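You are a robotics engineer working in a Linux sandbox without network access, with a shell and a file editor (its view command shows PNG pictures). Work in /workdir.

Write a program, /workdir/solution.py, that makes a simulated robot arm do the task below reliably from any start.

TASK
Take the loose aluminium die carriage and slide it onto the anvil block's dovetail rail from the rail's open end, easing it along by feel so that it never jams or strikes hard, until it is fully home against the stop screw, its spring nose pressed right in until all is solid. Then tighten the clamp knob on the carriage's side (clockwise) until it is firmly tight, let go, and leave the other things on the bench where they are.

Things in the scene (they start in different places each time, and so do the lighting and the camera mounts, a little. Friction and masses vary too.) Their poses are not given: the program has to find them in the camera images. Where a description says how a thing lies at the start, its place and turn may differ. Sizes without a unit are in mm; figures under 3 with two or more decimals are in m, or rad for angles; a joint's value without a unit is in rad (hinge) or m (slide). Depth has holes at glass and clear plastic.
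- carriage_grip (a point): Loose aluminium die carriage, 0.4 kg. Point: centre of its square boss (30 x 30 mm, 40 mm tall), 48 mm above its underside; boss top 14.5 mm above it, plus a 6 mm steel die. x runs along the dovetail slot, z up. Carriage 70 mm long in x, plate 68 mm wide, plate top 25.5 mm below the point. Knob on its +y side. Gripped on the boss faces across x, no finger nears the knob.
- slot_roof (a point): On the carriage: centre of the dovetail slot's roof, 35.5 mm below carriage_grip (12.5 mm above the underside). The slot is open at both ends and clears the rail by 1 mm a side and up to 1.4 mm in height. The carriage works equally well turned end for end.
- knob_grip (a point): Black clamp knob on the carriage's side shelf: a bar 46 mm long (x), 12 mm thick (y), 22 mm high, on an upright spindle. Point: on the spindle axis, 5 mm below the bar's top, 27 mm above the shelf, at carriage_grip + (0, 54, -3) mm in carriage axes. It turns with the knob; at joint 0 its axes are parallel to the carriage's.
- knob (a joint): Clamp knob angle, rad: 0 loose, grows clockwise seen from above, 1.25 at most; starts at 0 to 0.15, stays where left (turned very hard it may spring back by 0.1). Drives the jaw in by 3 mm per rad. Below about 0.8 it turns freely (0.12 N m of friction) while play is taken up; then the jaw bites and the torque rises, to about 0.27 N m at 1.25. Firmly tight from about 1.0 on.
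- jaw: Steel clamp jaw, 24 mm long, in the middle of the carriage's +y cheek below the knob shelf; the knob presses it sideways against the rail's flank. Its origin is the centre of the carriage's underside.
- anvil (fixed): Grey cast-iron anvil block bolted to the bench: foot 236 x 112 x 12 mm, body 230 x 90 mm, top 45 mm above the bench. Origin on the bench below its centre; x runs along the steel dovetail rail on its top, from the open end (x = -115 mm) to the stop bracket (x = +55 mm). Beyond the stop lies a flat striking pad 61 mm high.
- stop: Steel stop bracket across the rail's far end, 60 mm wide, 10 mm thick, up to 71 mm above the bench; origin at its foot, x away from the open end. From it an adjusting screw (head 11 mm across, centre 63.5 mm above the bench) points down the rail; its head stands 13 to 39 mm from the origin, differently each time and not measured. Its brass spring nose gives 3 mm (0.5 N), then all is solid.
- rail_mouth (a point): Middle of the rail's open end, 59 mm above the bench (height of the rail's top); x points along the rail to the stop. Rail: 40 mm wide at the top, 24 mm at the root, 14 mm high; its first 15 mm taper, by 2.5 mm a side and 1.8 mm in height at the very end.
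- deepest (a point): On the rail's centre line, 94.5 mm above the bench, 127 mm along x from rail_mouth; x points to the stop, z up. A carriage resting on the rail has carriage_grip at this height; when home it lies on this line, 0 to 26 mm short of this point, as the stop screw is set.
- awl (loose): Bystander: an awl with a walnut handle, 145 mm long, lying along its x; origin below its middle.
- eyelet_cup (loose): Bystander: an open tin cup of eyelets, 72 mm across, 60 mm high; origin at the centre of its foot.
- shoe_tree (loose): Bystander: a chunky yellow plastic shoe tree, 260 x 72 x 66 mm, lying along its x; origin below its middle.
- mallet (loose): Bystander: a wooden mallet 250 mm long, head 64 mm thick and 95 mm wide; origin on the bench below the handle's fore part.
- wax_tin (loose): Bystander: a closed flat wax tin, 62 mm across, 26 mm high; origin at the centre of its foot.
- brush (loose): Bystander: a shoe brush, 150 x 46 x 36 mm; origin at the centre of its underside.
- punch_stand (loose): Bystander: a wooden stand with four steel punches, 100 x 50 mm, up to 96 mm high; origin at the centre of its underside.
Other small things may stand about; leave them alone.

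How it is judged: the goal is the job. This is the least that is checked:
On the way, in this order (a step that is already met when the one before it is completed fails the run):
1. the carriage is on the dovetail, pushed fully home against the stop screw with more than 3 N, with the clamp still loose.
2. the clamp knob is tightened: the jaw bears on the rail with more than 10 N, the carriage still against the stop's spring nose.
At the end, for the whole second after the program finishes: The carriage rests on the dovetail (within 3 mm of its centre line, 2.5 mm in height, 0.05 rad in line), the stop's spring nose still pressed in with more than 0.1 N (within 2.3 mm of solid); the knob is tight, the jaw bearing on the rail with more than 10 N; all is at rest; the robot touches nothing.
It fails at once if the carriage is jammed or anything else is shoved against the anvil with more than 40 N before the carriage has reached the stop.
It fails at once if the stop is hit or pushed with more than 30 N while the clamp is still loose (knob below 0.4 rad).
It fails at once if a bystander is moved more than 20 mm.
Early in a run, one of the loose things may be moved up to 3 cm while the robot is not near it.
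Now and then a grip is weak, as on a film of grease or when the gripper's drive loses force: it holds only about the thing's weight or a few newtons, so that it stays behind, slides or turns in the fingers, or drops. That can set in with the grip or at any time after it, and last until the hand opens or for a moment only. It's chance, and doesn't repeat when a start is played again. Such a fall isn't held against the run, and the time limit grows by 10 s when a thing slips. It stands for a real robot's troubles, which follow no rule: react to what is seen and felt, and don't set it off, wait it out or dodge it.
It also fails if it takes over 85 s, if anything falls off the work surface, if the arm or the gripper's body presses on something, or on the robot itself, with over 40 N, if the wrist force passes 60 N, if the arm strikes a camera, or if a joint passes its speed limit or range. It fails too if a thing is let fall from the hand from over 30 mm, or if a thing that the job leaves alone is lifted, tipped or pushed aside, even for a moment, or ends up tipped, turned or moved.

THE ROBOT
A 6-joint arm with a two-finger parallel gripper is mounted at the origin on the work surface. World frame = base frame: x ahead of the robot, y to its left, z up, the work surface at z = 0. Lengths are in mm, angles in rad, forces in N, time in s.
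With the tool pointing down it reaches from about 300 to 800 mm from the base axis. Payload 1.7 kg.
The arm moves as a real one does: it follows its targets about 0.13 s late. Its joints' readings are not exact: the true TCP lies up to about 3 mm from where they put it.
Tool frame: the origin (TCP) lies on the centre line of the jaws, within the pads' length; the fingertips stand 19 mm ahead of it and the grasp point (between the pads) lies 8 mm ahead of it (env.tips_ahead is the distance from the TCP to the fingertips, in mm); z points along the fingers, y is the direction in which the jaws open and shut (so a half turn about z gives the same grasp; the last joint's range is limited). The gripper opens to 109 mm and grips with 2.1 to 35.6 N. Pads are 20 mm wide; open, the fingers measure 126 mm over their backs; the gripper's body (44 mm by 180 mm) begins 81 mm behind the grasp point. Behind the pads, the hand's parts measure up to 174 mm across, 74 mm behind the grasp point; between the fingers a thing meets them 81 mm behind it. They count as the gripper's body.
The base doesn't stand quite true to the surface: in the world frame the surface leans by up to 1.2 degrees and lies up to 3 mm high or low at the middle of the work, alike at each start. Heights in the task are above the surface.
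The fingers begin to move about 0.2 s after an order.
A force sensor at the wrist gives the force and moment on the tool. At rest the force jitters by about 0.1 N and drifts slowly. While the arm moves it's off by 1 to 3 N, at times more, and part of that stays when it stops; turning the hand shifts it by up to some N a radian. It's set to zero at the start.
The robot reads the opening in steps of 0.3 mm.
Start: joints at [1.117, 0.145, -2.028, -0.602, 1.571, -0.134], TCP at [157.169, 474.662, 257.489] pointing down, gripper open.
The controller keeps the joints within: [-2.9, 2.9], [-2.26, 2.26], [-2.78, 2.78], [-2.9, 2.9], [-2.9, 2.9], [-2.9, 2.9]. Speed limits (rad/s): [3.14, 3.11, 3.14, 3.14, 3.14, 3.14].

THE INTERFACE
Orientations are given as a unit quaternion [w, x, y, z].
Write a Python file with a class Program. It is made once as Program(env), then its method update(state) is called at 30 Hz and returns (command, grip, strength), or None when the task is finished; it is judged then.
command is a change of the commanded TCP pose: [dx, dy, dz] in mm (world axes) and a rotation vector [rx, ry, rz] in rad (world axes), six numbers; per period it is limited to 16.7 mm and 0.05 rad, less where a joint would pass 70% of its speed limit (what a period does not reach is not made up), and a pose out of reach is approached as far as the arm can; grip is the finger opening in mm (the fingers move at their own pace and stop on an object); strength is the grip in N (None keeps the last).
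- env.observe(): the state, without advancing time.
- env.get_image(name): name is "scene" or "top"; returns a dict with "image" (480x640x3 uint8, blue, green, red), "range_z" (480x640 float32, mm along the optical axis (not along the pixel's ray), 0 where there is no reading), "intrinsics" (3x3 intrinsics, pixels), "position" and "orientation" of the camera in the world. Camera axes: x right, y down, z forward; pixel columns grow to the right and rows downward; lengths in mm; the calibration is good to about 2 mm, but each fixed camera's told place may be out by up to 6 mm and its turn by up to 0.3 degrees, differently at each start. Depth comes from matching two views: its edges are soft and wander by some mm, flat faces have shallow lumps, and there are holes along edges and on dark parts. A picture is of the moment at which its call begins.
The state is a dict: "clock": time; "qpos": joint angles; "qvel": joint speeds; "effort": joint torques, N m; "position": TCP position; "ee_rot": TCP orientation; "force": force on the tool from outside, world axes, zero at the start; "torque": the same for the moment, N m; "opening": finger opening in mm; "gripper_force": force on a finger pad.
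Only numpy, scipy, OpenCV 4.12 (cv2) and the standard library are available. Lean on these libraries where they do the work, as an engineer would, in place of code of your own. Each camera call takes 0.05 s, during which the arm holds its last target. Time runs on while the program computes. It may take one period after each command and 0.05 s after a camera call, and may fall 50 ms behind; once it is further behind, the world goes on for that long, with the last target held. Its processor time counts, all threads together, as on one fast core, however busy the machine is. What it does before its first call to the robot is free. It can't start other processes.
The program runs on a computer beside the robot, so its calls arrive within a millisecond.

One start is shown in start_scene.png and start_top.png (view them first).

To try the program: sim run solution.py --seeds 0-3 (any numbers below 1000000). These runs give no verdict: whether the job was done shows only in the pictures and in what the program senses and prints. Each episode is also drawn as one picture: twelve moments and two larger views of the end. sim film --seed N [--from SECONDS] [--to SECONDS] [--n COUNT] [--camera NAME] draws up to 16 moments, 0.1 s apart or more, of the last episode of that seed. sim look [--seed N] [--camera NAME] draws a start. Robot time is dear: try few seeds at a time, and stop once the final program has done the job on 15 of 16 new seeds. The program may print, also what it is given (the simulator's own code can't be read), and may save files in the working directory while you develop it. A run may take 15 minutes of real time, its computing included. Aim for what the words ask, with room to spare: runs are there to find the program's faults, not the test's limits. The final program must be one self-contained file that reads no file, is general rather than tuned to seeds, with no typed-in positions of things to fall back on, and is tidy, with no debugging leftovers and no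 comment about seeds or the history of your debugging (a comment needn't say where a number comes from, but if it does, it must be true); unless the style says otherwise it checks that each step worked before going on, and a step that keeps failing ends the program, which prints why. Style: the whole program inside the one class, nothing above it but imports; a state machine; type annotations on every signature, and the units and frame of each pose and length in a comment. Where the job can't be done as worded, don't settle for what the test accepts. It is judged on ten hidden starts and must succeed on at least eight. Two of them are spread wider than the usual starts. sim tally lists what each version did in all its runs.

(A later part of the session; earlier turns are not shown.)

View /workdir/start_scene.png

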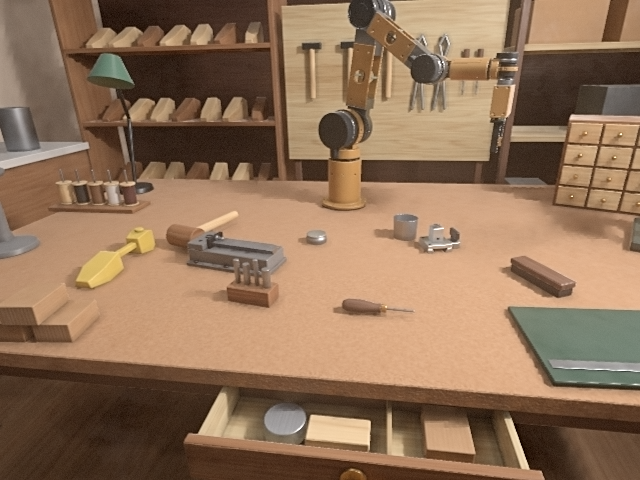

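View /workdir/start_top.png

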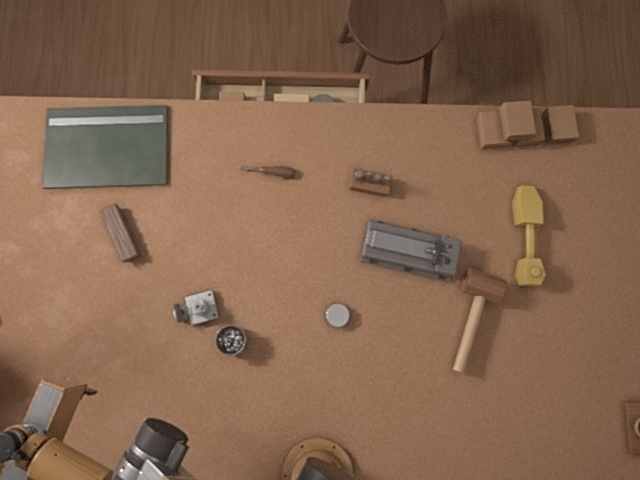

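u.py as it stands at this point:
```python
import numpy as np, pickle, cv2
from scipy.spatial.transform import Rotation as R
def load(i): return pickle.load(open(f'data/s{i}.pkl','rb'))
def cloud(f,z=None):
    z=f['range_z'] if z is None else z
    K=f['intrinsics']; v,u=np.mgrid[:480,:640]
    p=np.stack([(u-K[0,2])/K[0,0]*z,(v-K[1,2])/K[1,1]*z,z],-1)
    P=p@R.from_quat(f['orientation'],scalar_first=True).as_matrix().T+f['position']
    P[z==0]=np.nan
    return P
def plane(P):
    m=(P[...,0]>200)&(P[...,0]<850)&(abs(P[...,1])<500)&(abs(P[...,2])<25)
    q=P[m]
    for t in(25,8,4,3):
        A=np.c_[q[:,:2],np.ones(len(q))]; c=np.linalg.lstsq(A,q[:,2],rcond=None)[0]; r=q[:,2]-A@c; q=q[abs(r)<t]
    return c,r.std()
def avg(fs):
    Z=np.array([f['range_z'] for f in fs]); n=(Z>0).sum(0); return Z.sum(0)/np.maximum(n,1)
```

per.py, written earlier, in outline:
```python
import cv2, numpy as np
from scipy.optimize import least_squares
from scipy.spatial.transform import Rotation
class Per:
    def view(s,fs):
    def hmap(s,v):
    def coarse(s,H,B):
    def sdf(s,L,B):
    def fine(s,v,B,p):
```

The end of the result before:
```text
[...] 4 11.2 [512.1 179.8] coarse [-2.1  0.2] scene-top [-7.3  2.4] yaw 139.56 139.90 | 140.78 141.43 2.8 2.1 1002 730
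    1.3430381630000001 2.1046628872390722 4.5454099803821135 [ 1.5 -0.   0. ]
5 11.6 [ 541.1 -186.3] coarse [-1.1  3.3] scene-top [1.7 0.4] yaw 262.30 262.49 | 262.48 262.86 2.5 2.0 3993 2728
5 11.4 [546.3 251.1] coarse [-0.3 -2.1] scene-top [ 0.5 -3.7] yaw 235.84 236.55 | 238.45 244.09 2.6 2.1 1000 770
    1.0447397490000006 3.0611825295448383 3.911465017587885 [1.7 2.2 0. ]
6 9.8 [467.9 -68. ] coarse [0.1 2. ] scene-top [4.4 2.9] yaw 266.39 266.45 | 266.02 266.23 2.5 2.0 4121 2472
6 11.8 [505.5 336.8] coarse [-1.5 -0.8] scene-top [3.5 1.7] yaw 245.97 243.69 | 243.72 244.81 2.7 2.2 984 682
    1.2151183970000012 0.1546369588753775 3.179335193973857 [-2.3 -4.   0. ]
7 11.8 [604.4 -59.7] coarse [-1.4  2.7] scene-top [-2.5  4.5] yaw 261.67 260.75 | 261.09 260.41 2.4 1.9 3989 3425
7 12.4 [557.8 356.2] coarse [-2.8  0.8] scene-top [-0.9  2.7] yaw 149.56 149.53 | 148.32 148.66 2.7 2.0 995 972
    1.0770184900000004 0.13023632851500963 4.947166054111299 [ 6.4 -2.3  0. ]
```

```bash
cd /workdir; cp per.py exp1.py; cat >> exp1.py <<'E'
import pickle
class Program(Per):
    def __init__(s,env):
        s.env=env; s.g=s.run(); s.grip=109; s.f=35; s.log=[]; s.pics={}; s.tag=''; s.cp=None; s.T=Rotation.identity(); s.mid=np.array([550.,0,0])
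    def update(s,st):
        s.st=st
        if s.cp is None:
            s.cp=st['position'].copy(); s.cr=Rotation.from_quat(st['ee_rot'],scalar_first=True); m=s.cr.as_matrix(); s.p=np.r_[s.cp,np.arctan2(m[1,0],m[0,0])]
        try: next(s.g)
        except StopIteration:
            pickle.dump((s.log,s.pics,s.info),open('data/e%d.pkl'%(s.info[0][0]//10),'wb')); return None
        s.log.append((s.tag,s.p.copy(),s.T.inv().apply(st['position']-s.mid)+s.mid,st))
        P=s.T.apply(s.p[:3]-s.mid)+s.mid; Rr=s.T*Rotation.from_euler('xz',[np.pi,s.p[3]])
        c=np.r_[P-s.cp,(Rr*s.cr.inv()).as_rotvec()]; s.cp=P; s.cr=Rr
        return c,s.grip,s.f
    def move(s,p,v=250):
        a=s.p.copy(); d=np.array(p)-a; L=np.linalg.norm(d[:3]); n=int(30*max(1.5*L/v,1.5*abs(d[3])/1.3,np.sqrt(6*L/800)))+1
        for k in range(1,n+1):
            u=k/n; s.p=a+d*u*u*(3-2*u); yield
    def wait(s,t):
        for _ in range(int(t*30)): yield
    def snap(s,n):
        s.pics[n]={c:[s.env.get_image(c) for _ in range(4)] for c in('top','scene')}; s.pics[n]['state']=s.st; return s.pics[n]
    def run(s):
        d=s.snap('start'); T=s.view(d['top']); S=s.view(d['scene']); H=s.hmap(T); r=[]
        for B,a in((s.ANVIL,((-105,100),(-65,65),45,0,.04)),(s.CARRIAGE,((-45,45),(-45,38),22,1,.15))):
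            e,p=s.coarse(H,B); pt=s.fine(T,B,p)[0]; ps=s.fine(S,B,pt)[0]; r.append(np.r_[(pt[:2]+ps[:2])/2,s.yaw(T,pt,*a)])
        s.T=Rotation.align_vectors([T['n']+S['n']],[[0,0,1]])[0]; s.info=r; A,C=r; print(r)
        w=lambda a:(a+np.pi/2)%np.pi-np.pi/2
        y=w(C[2]+np.pi/2); ya=w(A[2]+np.pi/2)
        s.tag='go'; yield from s.move([550,50,130,np.pi/2]); yield from s.wait(.5); s.snap('mid')
        yield from s.move([*C[:2],130,np.pi/2]); yield from s.wait(.5); s.snap('h0')
        yield from s.move([*C[:2],130,0]); yield from s.wait(.5); s.snap('h1')
        s.grip=70;yield from s.move([*C[:2],130,y]); yield from s.wait(.5)
        s.tag='down'; yield from s.move([*C[:2],53,y],100); yield from s.wait(.5)
        s.tag='close'; s.grip=0; yield from s.wait(1.5); s.snap('grip')
        s.tag='lift'; yield from s.move([*C[:2],140,y],100); yield from s.wait(1)
        u=np.array([np.cos(A[2]),np.sin(A[2])]); q=A[:2]-u*65
        s.tag='carry'; yield from s.move([*q,140,ya]); yield from s.move([*q,120,ya]); yield from s.wait(1); s.snap('rail')
        s.tag='touch'; f0=s.st['force'].copy()
        while s.st['force'][2]-f0[2]<5 and s.p[2]>100: s.p[2]-=5/30; yield
        s.tag='hold'; yield from s.wait(1)
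        s.tag='up'; yield from s.move(s.p+[0,0,6,0],10); yield from s.wait(.5)
        for v in(5,20):
          for k in(0,1):
            for sg in(1,-1):
                s.tag='free%d'%k
                for _ in range(24): s.p[k]+=sg*v/30; yield
                yield from s.wait(.5)
E
sim run exp1.py --seeds 1-2; ls data pics
cat > plot.py <<'E'
import numpy as np,cv2
def plot(log,t0=0,t1=999,out='b.png'):
    log=[l for l in log if t0<=l[3]['clock']<=t1]; t=np.array([l[3]['clock'] for l in log]); W=1800
    F=np.array([l[4] if len(l)>4 else l[3]['force'] for l in log])
    rows=[('F',F),('M',np.array([l[3]['torque'] for l in log])),('cmd-pos',np.clip([l[1][:3]-l[2][:3] for l in log],-4,4)),('open,gf',np.array([[min(l[3]['opening'],50),l[3]['gripper_force']] for l in log]))]
    ims=[]
    for n,Y in rows:
        h=380 if n=='F' else 230; im=np.full((h,W,3),255,np.uint8); lo,hi=Y.min(),Y.max()+1e-6; X=60+(t-t[0])/(t[-1]-t[0])*(W-70); f=lambda y:h-10-(y-lo)/(hi-lo)*(h-30)
        for y in np.linspace(lo,hi,7): cv2.line(im,(60,int(f(y))),(W,int(f(y))),(225,)*3); cv2.putText(im,'%.2f'%y,(0,int(f(y))),0,.45,(0,0,0))
        c=0
        for i in range(len(t)):
            if i==0 or log[i][0]!=log[i-1][0]: c+=1;cv2.line(im,(int(X[i]),0),(int(X[i]),h),(180,)*3); cv2.putText(im,log[i][0] if n=='F' else '%.1f'%t[i],(int(X[i]),12+12*(c%2)),0,.4,(0,0,0))
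        for k in range(Y.shape[1]): cv2.polylines(im,[np.c_[X,f(Y[:,k])].astype(np.int32)],0,[(0,0,220),(0,160,0),(220,0,0)][k],1,cv2.LINE_AA)
        cv2.putText(im,n,(W-90,40),0,.6,(0,0,0)); ims.append(im)
    cv2.imwrite(out,np.vstack(ims))
E
```

```text
seed 1: stopped at 37.68 s: the program stopped with an error, or used up its computing time (37.68 s, 0.68 s of it while the program computed)
  peaks (forces smoothed over 0.04 s; joint_speed as a share of its limit): {'wrist_N': 0.66, 'joint_speed': 0.41}
  printed:
    Traceback (most recent call last):
      File "/workdir/exp1.py", line 57, in update
        try: next(s.g)
             ~~~~^^^^^
    StopIteration
    
    During handling of the above exception, another exception occurred:
    
    Traceback (most recent call last):
      File "/workdir/exp1.py", line 59, in update
        pickle.dump((s.log,s.pics,s.info),open('data/e%d.pkl'%(s.info[0][0]//10),'wb')); return None
        ~~~~~~~~~~~^^^^^^^^^^^^^^^^^^^^^^^^^^^^^^^^^^^^^^^^^^^^^^^^^^^^^^^^^^^^^^^^^^^^
    OSError: [Errno 27] File too large
    [array([ 646.71203571, -136.24419899,    4.98178454]), array([581.6041114 , 260.60377989,   4.62206285])]
seed 2: stopped at 36.24 s: the program stopped with an error, or used up its computing time (36.24 s, 0.81 s of it while the program computed)
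  peaks (forces smoothed over 0.04 s; joint_speed as a share of its limit): {'wrist_N': 6.11, 'joint_speed': 0.41}
  printed:
    Traceback (most recent call last):
      File "/workdir/exp1.py", line 57, in update
        try: next(s.g)
             ~~~~^^^^^
    StopIteration
    
    During handling of the above exception, another exception occurred:
    
    Traceback (most recent call last):
      File "/workdir/exp1.py", line 59, in update
        pickle.dump((s.log,s.pics,s.info),open('data/e%d.pkl'%(s.info[0][0]//10),'wb')); return None
        ~~~~~~~~~~~^^^^^^^^^^^^^^^^^^^^^^^^^^^^^^^^^^^^^^^^^^^^^^^^^^^^^^^^^^^^^^^^^^^^
    OSError: [Errno 27] File too large
    [array([ 502.87101308, -206.75109015,    4.4697377 ]), array([578.80380703, 240.46779522,   4.24030278])]
seed 1 drawn, picture: /workdir/pics/film_10_1.png
seed 2 drawn, picture: /workdir/pics/film_10_2.png
2 run
data:
e50.pkl
e64.pkl
s0.pkl
s1.pkl
s2.pkl
s3.pkl
s4.pkl
s5.pkl
s6.pkl
s7.pkl

pics:
film_10_1.png
film_10_2.png
```

View /workdir/pics/film_10_1.png

```bash
cd /workdir; ls -l data/e*; cat > salv.py <<'E'
import pickle
for n in('e50','e64'):
    u=pickle._Unpickler(open(f'data/{n}.pkl','rb'))
    try: u.load()
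    except Exception as e: print(type(e))
    M=list(u.memo.values())
    log=[m for m in M if isinstance(m,list) and len(m)>500][0]
    pics=[m for m in M if isinstance(m,dict) and 'top' in m and 'state' in m]
    print(len(log),len(pics)); pickle.dump((log,pics),open(f'data/{n}s.pkl','wb'))
from plot import plot
plot(pickle.load(open('data/e50s.pkl','rb'))[0])
E
python3 salv.py
```

View /workdir/b.png

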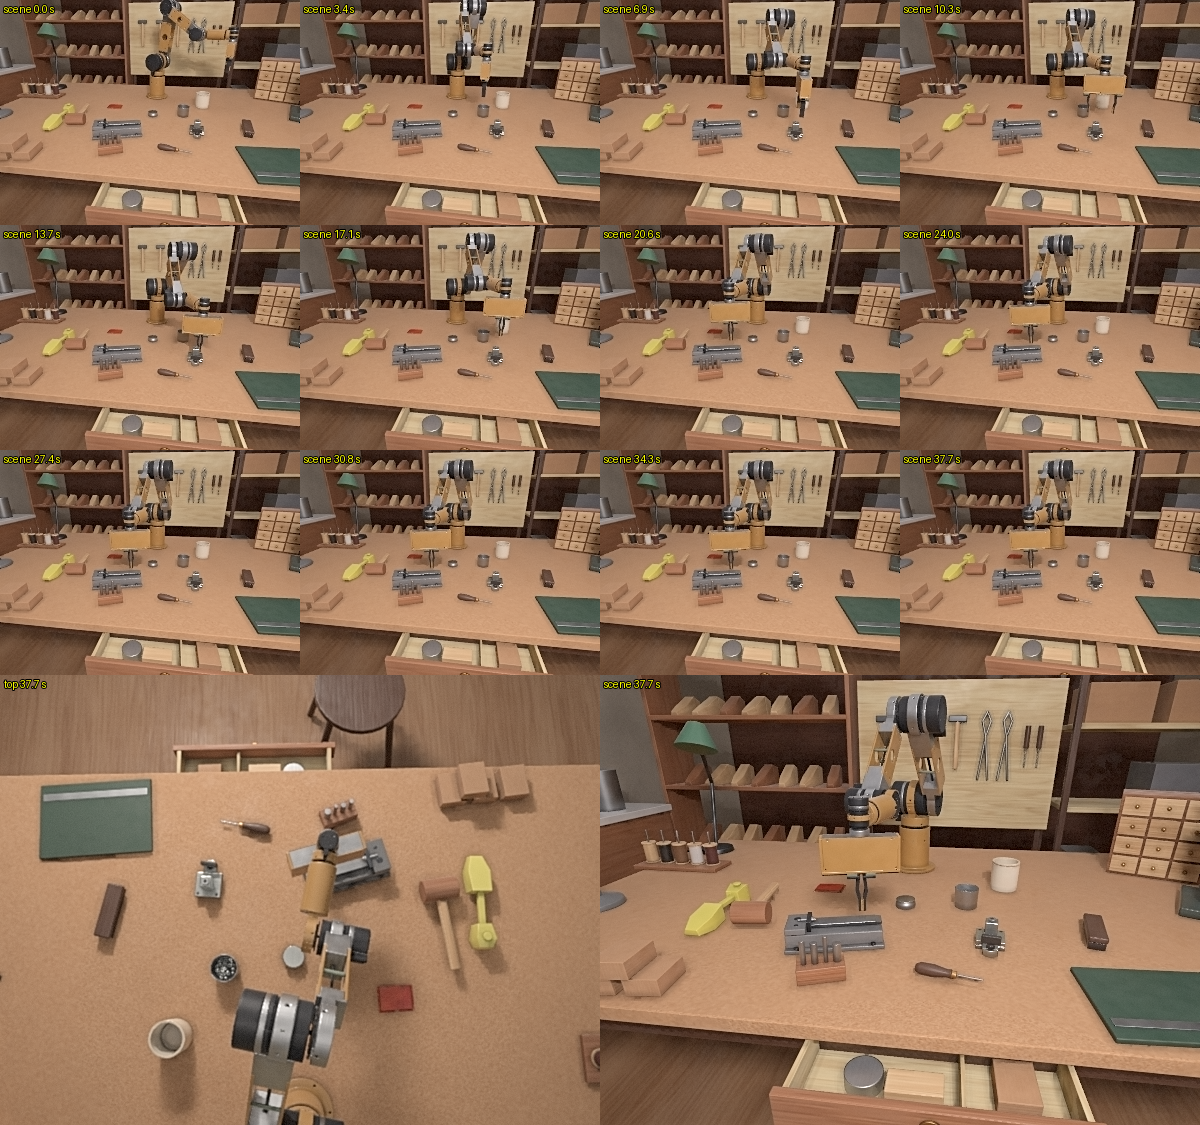

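```text
-rw-r--r-- 1 agent agent 67108864 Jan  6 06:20 data/e50.pkl
-rw-r--r-- 1 agent agent 67108864 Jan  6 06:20 data/e64.pkl
<class 'EOFError'>
991 3
<class 'EOFError'>
1038 3
```

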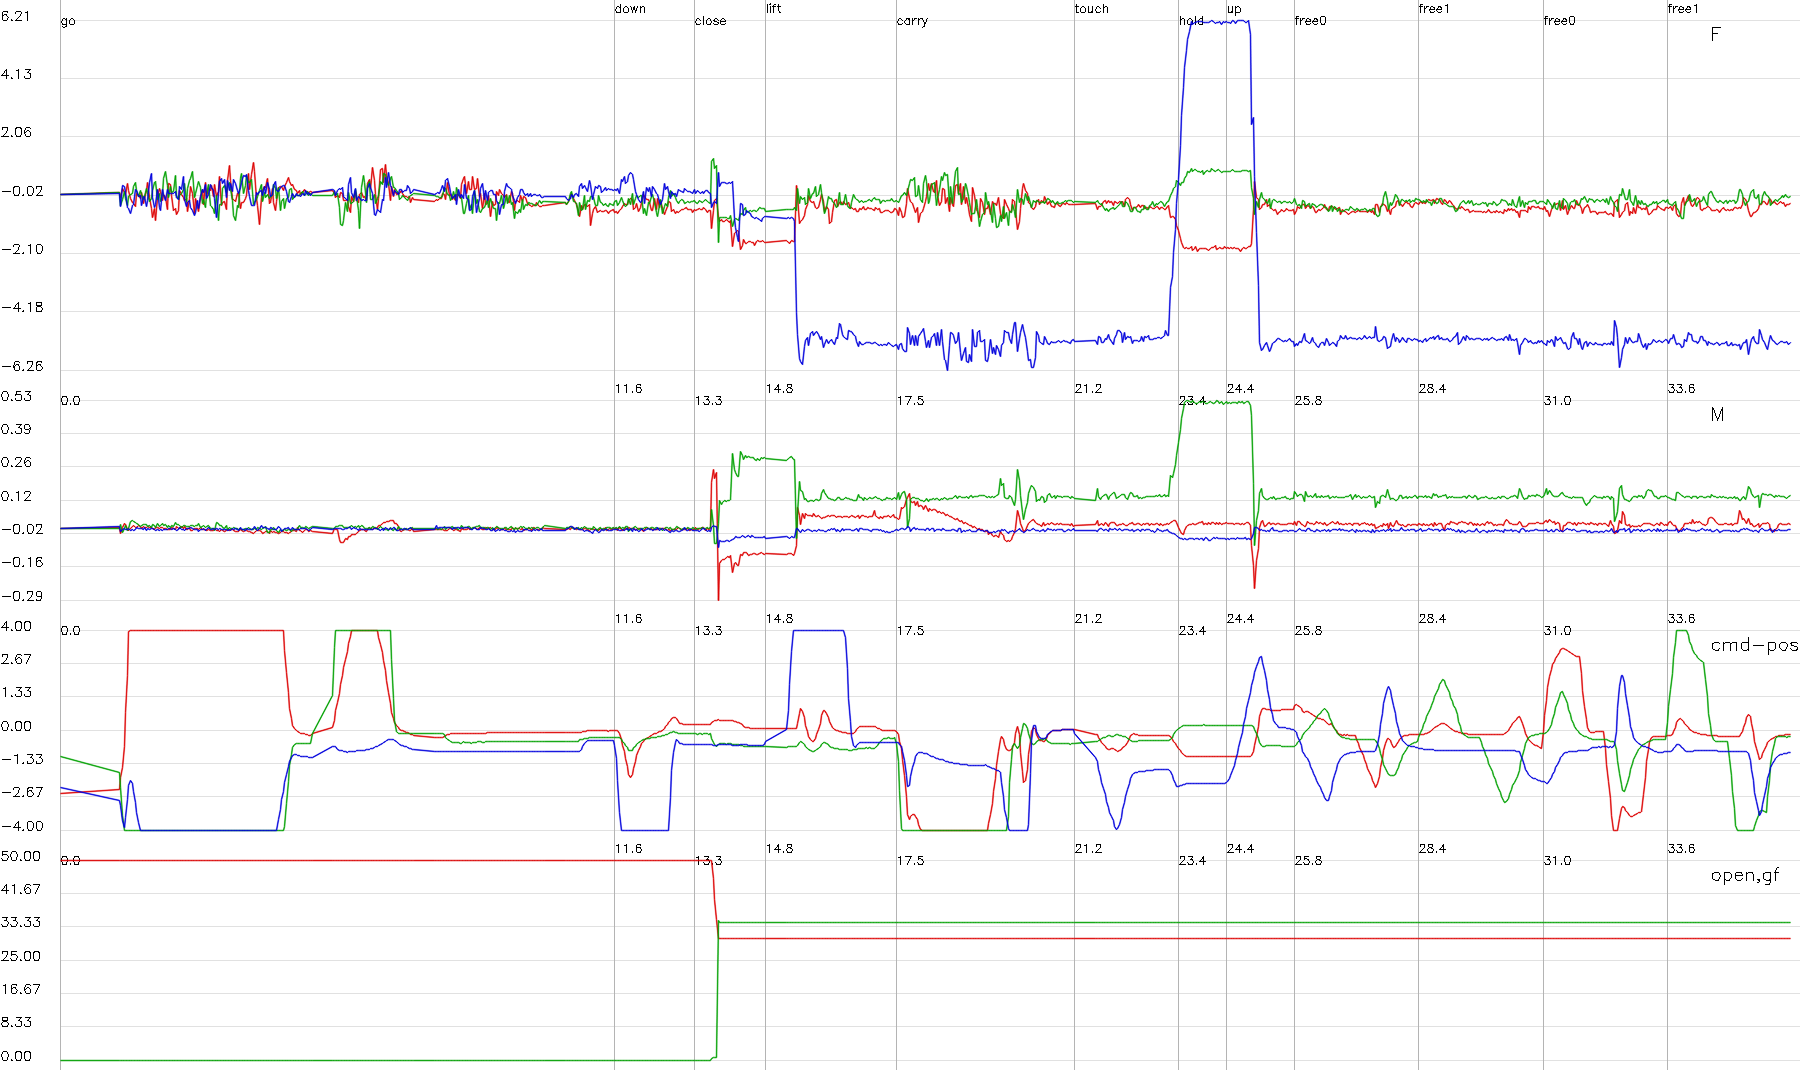

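```bash
cd /workdir; rm data/e50.pkl data/e64.pkl; cat > t2.py <<'E'
from u import *; from per import *
np.set_printoptions(precision=2,suppress=True,linewidth=160); s=Per()
log,pics=pickle.load(open('data/e64s.pkl','rb'))
for l in log[::4]:
    if l[0] in('close','lift'): print(l[0],'%.1f'%l[3]['clock'],l[2],l[3]['force'],l[3]['opening'],round(l[3]['gripper_force'],1))
rows=[]
for n in('e64','e50'):
  log,pics=pickle.load(open(f'data/{n}s.pkl','rb'))
  for d in pics[1:]:
    st=d['state']; Rt=R.from_quat(st['ee_rot'],scalar_first=True); r=[]; V=[np.full((360,360,3),255,np.uint8) for _ in range(3)]
    for c,col in(('top',(0,0,255)),('scene',(255,0,0))):
        f=d[c][0]; q=f['intrinsics']@R.from_quat(f['orientation'],scalar_first=True).inv().apply(st['position']+[0,0,70]-f['position']); u,v=(q[:2]/q[2]).astype(int)
        r.append(cv2.resize(f['image'][v-75:v+75,u-75:u+75],(360,360),interpolation=cv2.INTER_CUBIC))
        P=cloud(f,avg(d[c])).reshape(-1,3); P=P[np.isfinite(P[:,0])]; L=Rt.inv().apply(P-st['position']); L=L[(abs(L[:,:2])<110).all(1)&(L[:,2]<30)&(L[:,2]>-190)]
        for im,(a,b) in zip(V,((0,1),(0,2),(1,2))):
            Q=((L+[0,0,80])*1.5+180).astype(int); im[Q[:,b],Q[:,a]]=col; im[:,180]=150; im[180]=150
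    rows.append(np.hstack(r+V))
cv2.imwrite('a.png',np.vstack(rows))
for l in log[::3]:
    if l[0] in('touch','hold','up'): print(l[0],'%.1f'%l[3]['clock'],l[1][:3],l[2],l[3]['force'],l[3]['qpos']*100,l[3]['effort'])
E
python3 t2.py
```

View /workdir/a.png

```text
close 12.8 [581.32 260.96  53.59] [-1.17  0.16  0.28] 70.02799999999999 0.0
close 12.9 [581.31 260.96  53.58] [-1.28  0.19  0.4 ] 70.02799999999999 0.0
close 13.1 [581.31 260.96  53.58] [-1.25  0.14  0.3 ] 60.269999999999996 0.0
close 13.2 [581.31 260.96  53.58] [-1.15  0.06  0.34] 40.18 0.0
close 13.3 [581.32 260.96  53.59] [-1.18  0.2   0.3 ] 19.229 0.0
close 13.5 [581.32 260.96  53.58] [-1.21  0.08  0.26] 2.296 0.0
close 13.6 [581.32 260.96  53.58] [-1.22  0.13  0.21] 0.574 0.0
close 13.8 [581.67 261.08  53.88] [-1.11  0.19  0.27] 0.574 0.0
close 13.9 [581.78 261.11  53.96] [-1.15  0.19  0.05] 0.574 0.0
close 14.0 [581.77 261.1   53.95] [-1.15  0.21 -0.03] 0.574 0.0
close 14.2 [581.77 261.11  53.96] [-1.13  0.21  0.02] 0.574 0.0
lift 14.3 [581.77 261.1   53.95] [-1.15  0.28  0.09] 0.574 0.0
lift 14.8 [581.77 261.11  53.95] [-1.19  0.14  0.02] 0.574 0.0
lift 14.9 [581.88 261.14  54.65] [-1.15  0.05 -0.1 ] 0.574 0.0
lift 15.1 [581.73 261.12  61.56] [-1.03 -0.16 -0.09] 0.574 0.0
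lift 15.2 [582.28 261.32  73.71] [-1.43  0.08 -0.56] 0.574 0.0
lift 15.3 [581.93 261.24  86.06] [-0.77 -0.2   0.06] 0.574 0.0
lift 15.5 [581.36 261.09  98.5 ] [-1.22 -0.23  0.13] 0.574 0.0
lift 15.6 [581.68 261.23 111.59] [-1.43  0.01 -0.09] 0.574 0.0
lift 15.8 [581.78 261.28 123.28] [-1.23  0.59 -0.49] 0.574 0.0
lift 15.9 [581.8  261.31 132.66] [-1.3   0.06  0.1 ] 0.574 0.0
lift 16.0 [581.81 261.33 138.77] [-1.23 -0.03  0.3 ] 0.574 0.0
lift 16.1 [581.73 261.3  140.71] [-1.1  -0.02  0.13] 0.574 0.0
lift 16.3 [581.53 261.25 140.52] [-1.17 -0.02 -0.04] 0.574 0.0
lift 16.4 [581.52 261.24 140.52] [-1.16  0.06 -0.01] 0.574 0.0
lift 16.6 [581.52 261.24 140.52] [-1.3   0.09  0.  ] 0.574 0.0
lift 16.7 [581.52 261.24 140.51] [-1.21  0.02  0.03] 0.574 0.0
lift 16.8 [581.65 260.94 140.52] [-1.3   0.01  0.02] 0.574 0.0
lift 16.9 [581.71 260.83 140.52] [-1.31 -0.03  0.01] 0.574 0.0
touch 21.7 [ 518.49 -143.66  119.5 ] [ 518.66 -143.18  120.76] [-0.53 -0.22 -5.34] [ -39.84   54.73 -209.56 -108.19  157.83  -15.6 ] [ -5.51 -35.69   6.56  -7.15   0.28  -0.28]
touch 21.8 [ 518.49 -143.66  119.  ] [ 518.99 -143.32  121.12] [-0.38 -0.33 -5.27] [ -39.84   54.73 -209.56 -108.36  157.83  -15.6 ] [ -5.56 -32.04   6.21  -6.89   0.19  -0.21]
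touch 21.9 [ 518.49 -143.66  118.5 ] [ 519.22 -143.41  121.37] [-0.32 -0.49 -5.17] [ -39.84   54.73 -209.56 -108.48  157.83  -15.6 ] [ -5.71 -27.04   5.8   -6.88   0.24  -0.19]
touch 22.0 [ 518.49 -143.66  118.  ] [ 519.22 -143.41  121.44] [-0.27 -0.51 -5.23] [ -39.84   54.73 -209.63 -108.64  157.83  -15.6 ] [ -5.75 -20.77   6.67  -6.92   0.25  -0.22]
touch 22.1 [ 518.49 -143.66  117.5 ] [ 519.32 -143.46  121.49] [-0.28 -0.48 -5.  ] [ -39.84   54.77 -209.67 -108.81  157.83  -15.6 ] [ -5.82 -16.29   6.44  -6.79   0.14  -0.17]
touch 22.2 [ 518.49 -143.66  117.  ] [ 519.26 -143.44  120.49] [-0.31 -0.26 -4.95] [ -39.84   55.01 -209.67 -108.97  157.83  -15.6 ] [ -5.93 -17.94   6.11  -6.86   0.15  -0.18]
touch 22.3 [ 518.49 -143.66  116.5 ] [ 519.1  -143.38  119.16] [-0.18 -0.26 -5.16] [ -39.84   55.32 -209.67 -109.12  157.83  -15.6 ] [ -6.02 -18.96   5.91  -6.9    0.15  -0.15]
touch 22.4 [ 518.49 -143.66  116.  ] [ 518.72 -143.23  117.93] [-0.35 -0.6  -5.08] [ -39.84   55.57 -209.75 -109.29  157.83  -15.6 ] [ -6.05 -18.95   6.59  -6.95   0.15  -0.14]
touch 22.5 [ 518.49 -143.66  115.5 ] [ 518.66 -143.2   117.2 ] [-0.47 -0.47 -5.2 ] [ -39.84   55.75 -209.77 -109.46  157.83  -15.6 ] [ -6.11 -18.77   6.46  -6.87   0.14  -0.07]
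touch 22.6 [ 518.49 -143.66  115.  ] [ 518.7  -143.23  116.68] [-0.46 -0.64 -5.21] [ -39.84   55.91 -209.79 -109.63  157.83  -15.6 ] [ -6.1  -18.61   6.37  -6.89   0.13  -0.06]
touch 22.7 [ 518.49 -143.66  114.5 ] [ 518.7  -143.23  116.14] [-0.51 -0.39 -5.08] [ -39.84   56.06 -209.81 -109.8   157.83  -15.6 ] [ -6.24 -18.6    6.33  -6.89   0.13  -0.02]
touch 22.8 [ 518.49 -143.66  114.  ] [ 518.7  -143.23  115.61] [-0.43 -0.39 -5.16] [ -39.84   56.21 -209.83 -109.96  157.83  -15.6 ] [ -6.22 -18.65   6.31  -6.89   0.1   -0.05]
touch 22.9 [ 518.49 -143.66  113.5 ] [ 518.69 -143.24  115.1 ] [-0.5  -0.42 -5.15] [ -39.84   56.36 -209.85 -110.13  157.83  -15.6 ] [ -6.29 -18.61   6.33  -6.97   0.04   0.05]
touch 23.0 [ 518.49 -143.66  113.  ] [ 518.7  -143.24  114.59] [-0.53 -0.28 -5.1 ] [ -39.84   56.5  -209.88 -110.3   157.83  -15.6 ] [ -6.31 -18.62   6.29  -6.9    0.1    0.09]
touch 23.1 [ 518.49 -143.66  112.5 ] [ 518.69 -143.25  114.09] [-0.54 -0.45 -5.02] [ -39.84   56.65 -209.9  -110.46  157.83  -15.6 ] [ -6.3  -18.65   6.24  -6.84   0.04   0.09]
touch 23.2 [ 518.49 -143.66  112.  ] [ 518.69 -143.25  113.58] [-0.41 -0.26 -5.02] [ -39.84   56.79 -209.92 -110.63  157.83  -15.6 ] [ -6.3  -18.68   6.24  -6.92   0.08   0.19]
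touch 23.3 [ 518.49 -143.66  111.5 ] [ 518.96 -143.48  113.48] [-0.8   0.19 -2.06] [ -39.86   56.91 -209.92 -110.88  157.82  -15.6 ] [ -5.24 -17.38   5.86  -6.4    0.05   0.19]
hold 23.4 [ 518.49 -143.66  111.17] [ 519.22 -143.7   113.41] [-1.28  0.44  0.51] [ -39.88   57.01 -209.92 -111.1   157.82  -15.6 ] [ -5.3  -16.03   5.34  -5.92  -0.02   0.22]
hold 23.5 [ 518.49 -143.66  111.17] [ 519.48 -143.83  113.35] [-1.88  0.43  3.8 ] [ -39.88   57.1  -209.91 -111.3   157.81  -15.6 ] [ -4.98 -15.24   4.89  -5.27   0.05   0.29]
hold 23.6 [ 518.49 -143.66  111.17] [ 519.55 -143.85  113.32] [-1.91  0.8   5.5 ] [ -39.87   57.13 -209.91 -111.35  157.81  -15.6 ] [ -4.72 -13.87   4.48  -4.99   0.06   0.33]
hold 23.7 [ 518.49 -143.66  111.17] [ 519.56 -143.85  113.31] [-2.01  0.82  6.06] [ -39.87   57.13 -209.91 -111.35  157.82  -15.6 ] [ -4.63 -13.55   4.4   -4.96  -0.03   0.38]
hold 23.8 [ 518.49 -143.66  111.17] [ 519.56 -143.85  113.31] [-2.02  0.8   6.15] [ -39.87   57.13 -209.91 -111.35  157.82  -15.6 ] [ -4.61 -13.51   4.38  -4.97   0.04   0.3 ]
hold 23.9 [ 518.49 -143.66  111.17] [ 519.56 -143.85  113.31] [-1.94  0.84  6.16] [ -39.87   57.13 -209.91 -111.35  157.82  -15.6 ] [ -4.56 -13.51   4.31  -4.97   0.04   0.29]
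hold 24.0 [ 518.49 -143.66  111.17] [ 519.55 -143.85  113.31] [-1.95  0.87  6.12] [ -39.87   57.13 -209.91 -111.35  157.82  -15.6 ] [ -4.61 -13.53   4.31  -4.99   0.04   0.32]
hold 24.1 [ 518.49 -143.66  111.17] [ 519.56 -143.85  113.31] [-1.91  0.92  6.21] [ -39.87   57.13 -209.91 -111.35  157.82  -15.6 ] [ -4.65 -13.6    4.31  -5.01  -0.01   0.24]
hold 24.2 [ 518.49 -143.66  111.17] [ 519.56 -143.85  113.31] [-1.97  0.86  6.12] [ -39.87   57.13 -209.91 -111.36  157.82  -15.6 ] [ -4.64 -13.56   4.32  -4.94   0.01   0.3 ]
hold 24.3 [ 518.49 -143.66  111.17] [ 519.56 -143.85  113.31] [-1.94  0.79  6.04] [ -39.87   57.13 -209.91 -111.35  157.82  -15.6 ] [ -4.64 -13.57   4.37  -4.99   0.     0.26]
up 24.4 [ 518.49 -143.66  111.19] [ 519.56 -143.85  113.31] [-1.93  0.8   6.17] [ -39.87   57.13 -209.91 -111.36  157.82  -15.6 ] [ -4.69 -13.58   4.41  -4.98  -0.02   0.32]
up 24.5 [ 518.49 -143.66  111.5 ] [ 519.55 -143.85  113.31] [-1.89  0.8   6.1 ] [ -39.88   57.13 -209.91 -111.35  157.82  -15.6 ] [ -4.67 -14.06   4.41  -4.88   0.07   0.27]
up 24.6 [ 518.49 -143.66  112.1 ] [ 519.56 -143.85  113.31] [-1.94  0.81  6.1 ] [ -39.87   57.13 -209.91 -111.35  157.82  -15.6 ] [ -4.64 -16.69   4.55  -4.47   0.07   0.3 ]
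up 24.7 [ 518.49 -143.66  112.92] [ 519.56 -143.85  113.31] [-2.05  0.81  6.2 ] [ -39.87   57.13 -209.91 -111.36  157.82  -15.6 ] [ -4.67 -21.28   4.86  -3.6    0.05   0.29]
up 24.8 [ 518.49 -143.66  113.85] [ 519.55 -143.84  113.31] [-1.93  0.85  6.13] [ -39.87   57.13 -209.91 -111.35  157.82  -15.6 ] [ -4.7  -27.2    5.3   -2.4    0.05   0.32]
up 24.9 [ 518.49 -143.66  114.81] [ 519.55 -143.85  113.31] [-1.85  0.86  5.7 ] [ -39.88   57.13 -209.91 -111.35  157.82  -15.6 ] [ -4.7  -33.06   5.8   -0.89   0.05   0.29]
up 25.0 [ 518.49 -143.66  115.71] [ 519.11 -143.67  113.41] [ 0.46 -0.71  0.65] [ -39.88   56.97 -209.91 -111.    157.81  -15.6 ] [ -4.6  -35.48   6.54  -0.53   0.     0.31]
up 25.1 [ 518.49 -143.66  116.46] [ 517.96 -143.16  113.55] [-0.53 -0.19 -5.28] [ -39.88   56.6  -209.93 -110.14  157.83  -15.6 ] [ -4.31 -36.54   7.56  -2.1    0.01   0.36]
up 25.2 [ 518.49 -143.66  116.97] [ 517.63 -143.01  114.6 ] [-0.36 -0.2  -5.39] [ -39.88   56.23 -209.93 -109.67  157.83  -15.6 ] [ -4.1  -36.87   8.7   -2.09   0.01   0.32]
up 25.3 [ 518.49 -143.66  117.17] [ 517.68 -143.02  115.94] [-0.37 -0.15 -5.6 ] [ -39.88   55.88 -209.93 -109.42  157.83  -15.6 ] [ -3.84 -35.78   9.95  -2.08   0.03   0.41]
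up 25.4 [ 518.49 -143.66  117.17] [ 517.71 -143.03  116.77] [-0.58 -0.17 -5.27] [ -39.88   55.66 -209.93 -109.27  157.83  -15.6 ] [ -3.63 -35.53  11.1   -2.06   0.04   0.35]
up 25.5 [ 518.49 -143.66  117.17] [ 517.71 -143.02  117.05] [-0.63 -0.24 -5.15] [ -39.88   55.59 -209.93 -109.2   157.83  -15.6 ] [ -3.42 -36.25  12.2   -2.02  -0.03   0.41]
up 25.6 [ 518.49 -143.66  117.17] [ 517.67 -143.01  117.07] [-0.6  -0.24 -5.24] [ -39.88   55.57 -209.93 -109.18  157.83  -15.6 ] [ -3.21 -36.61  13.24  -2.09   0.01   0.42]
up 25.7 [ 518.49 -143.66  117.17] [ 517.67 -143.01  117.1 ] [-0.58 -0.29 -5.18] [ -39.88   55.56 -209.93 -109.17  157.83  -15.6 ] [ -2.94 -36.61  14.3   -2.08  -0.09   0.5 ]
up 25.8 [ 518.49 -143.66  117.17] [ 517.68 -143.01  117.16] [-0.55 -0.24 -5.25] [ -39.88   55.55 -209.93 -109.16  157.83  -15.6 ] [ -2.72 -36.6   15.38  -2.04  -0.04   0.5 ]
```

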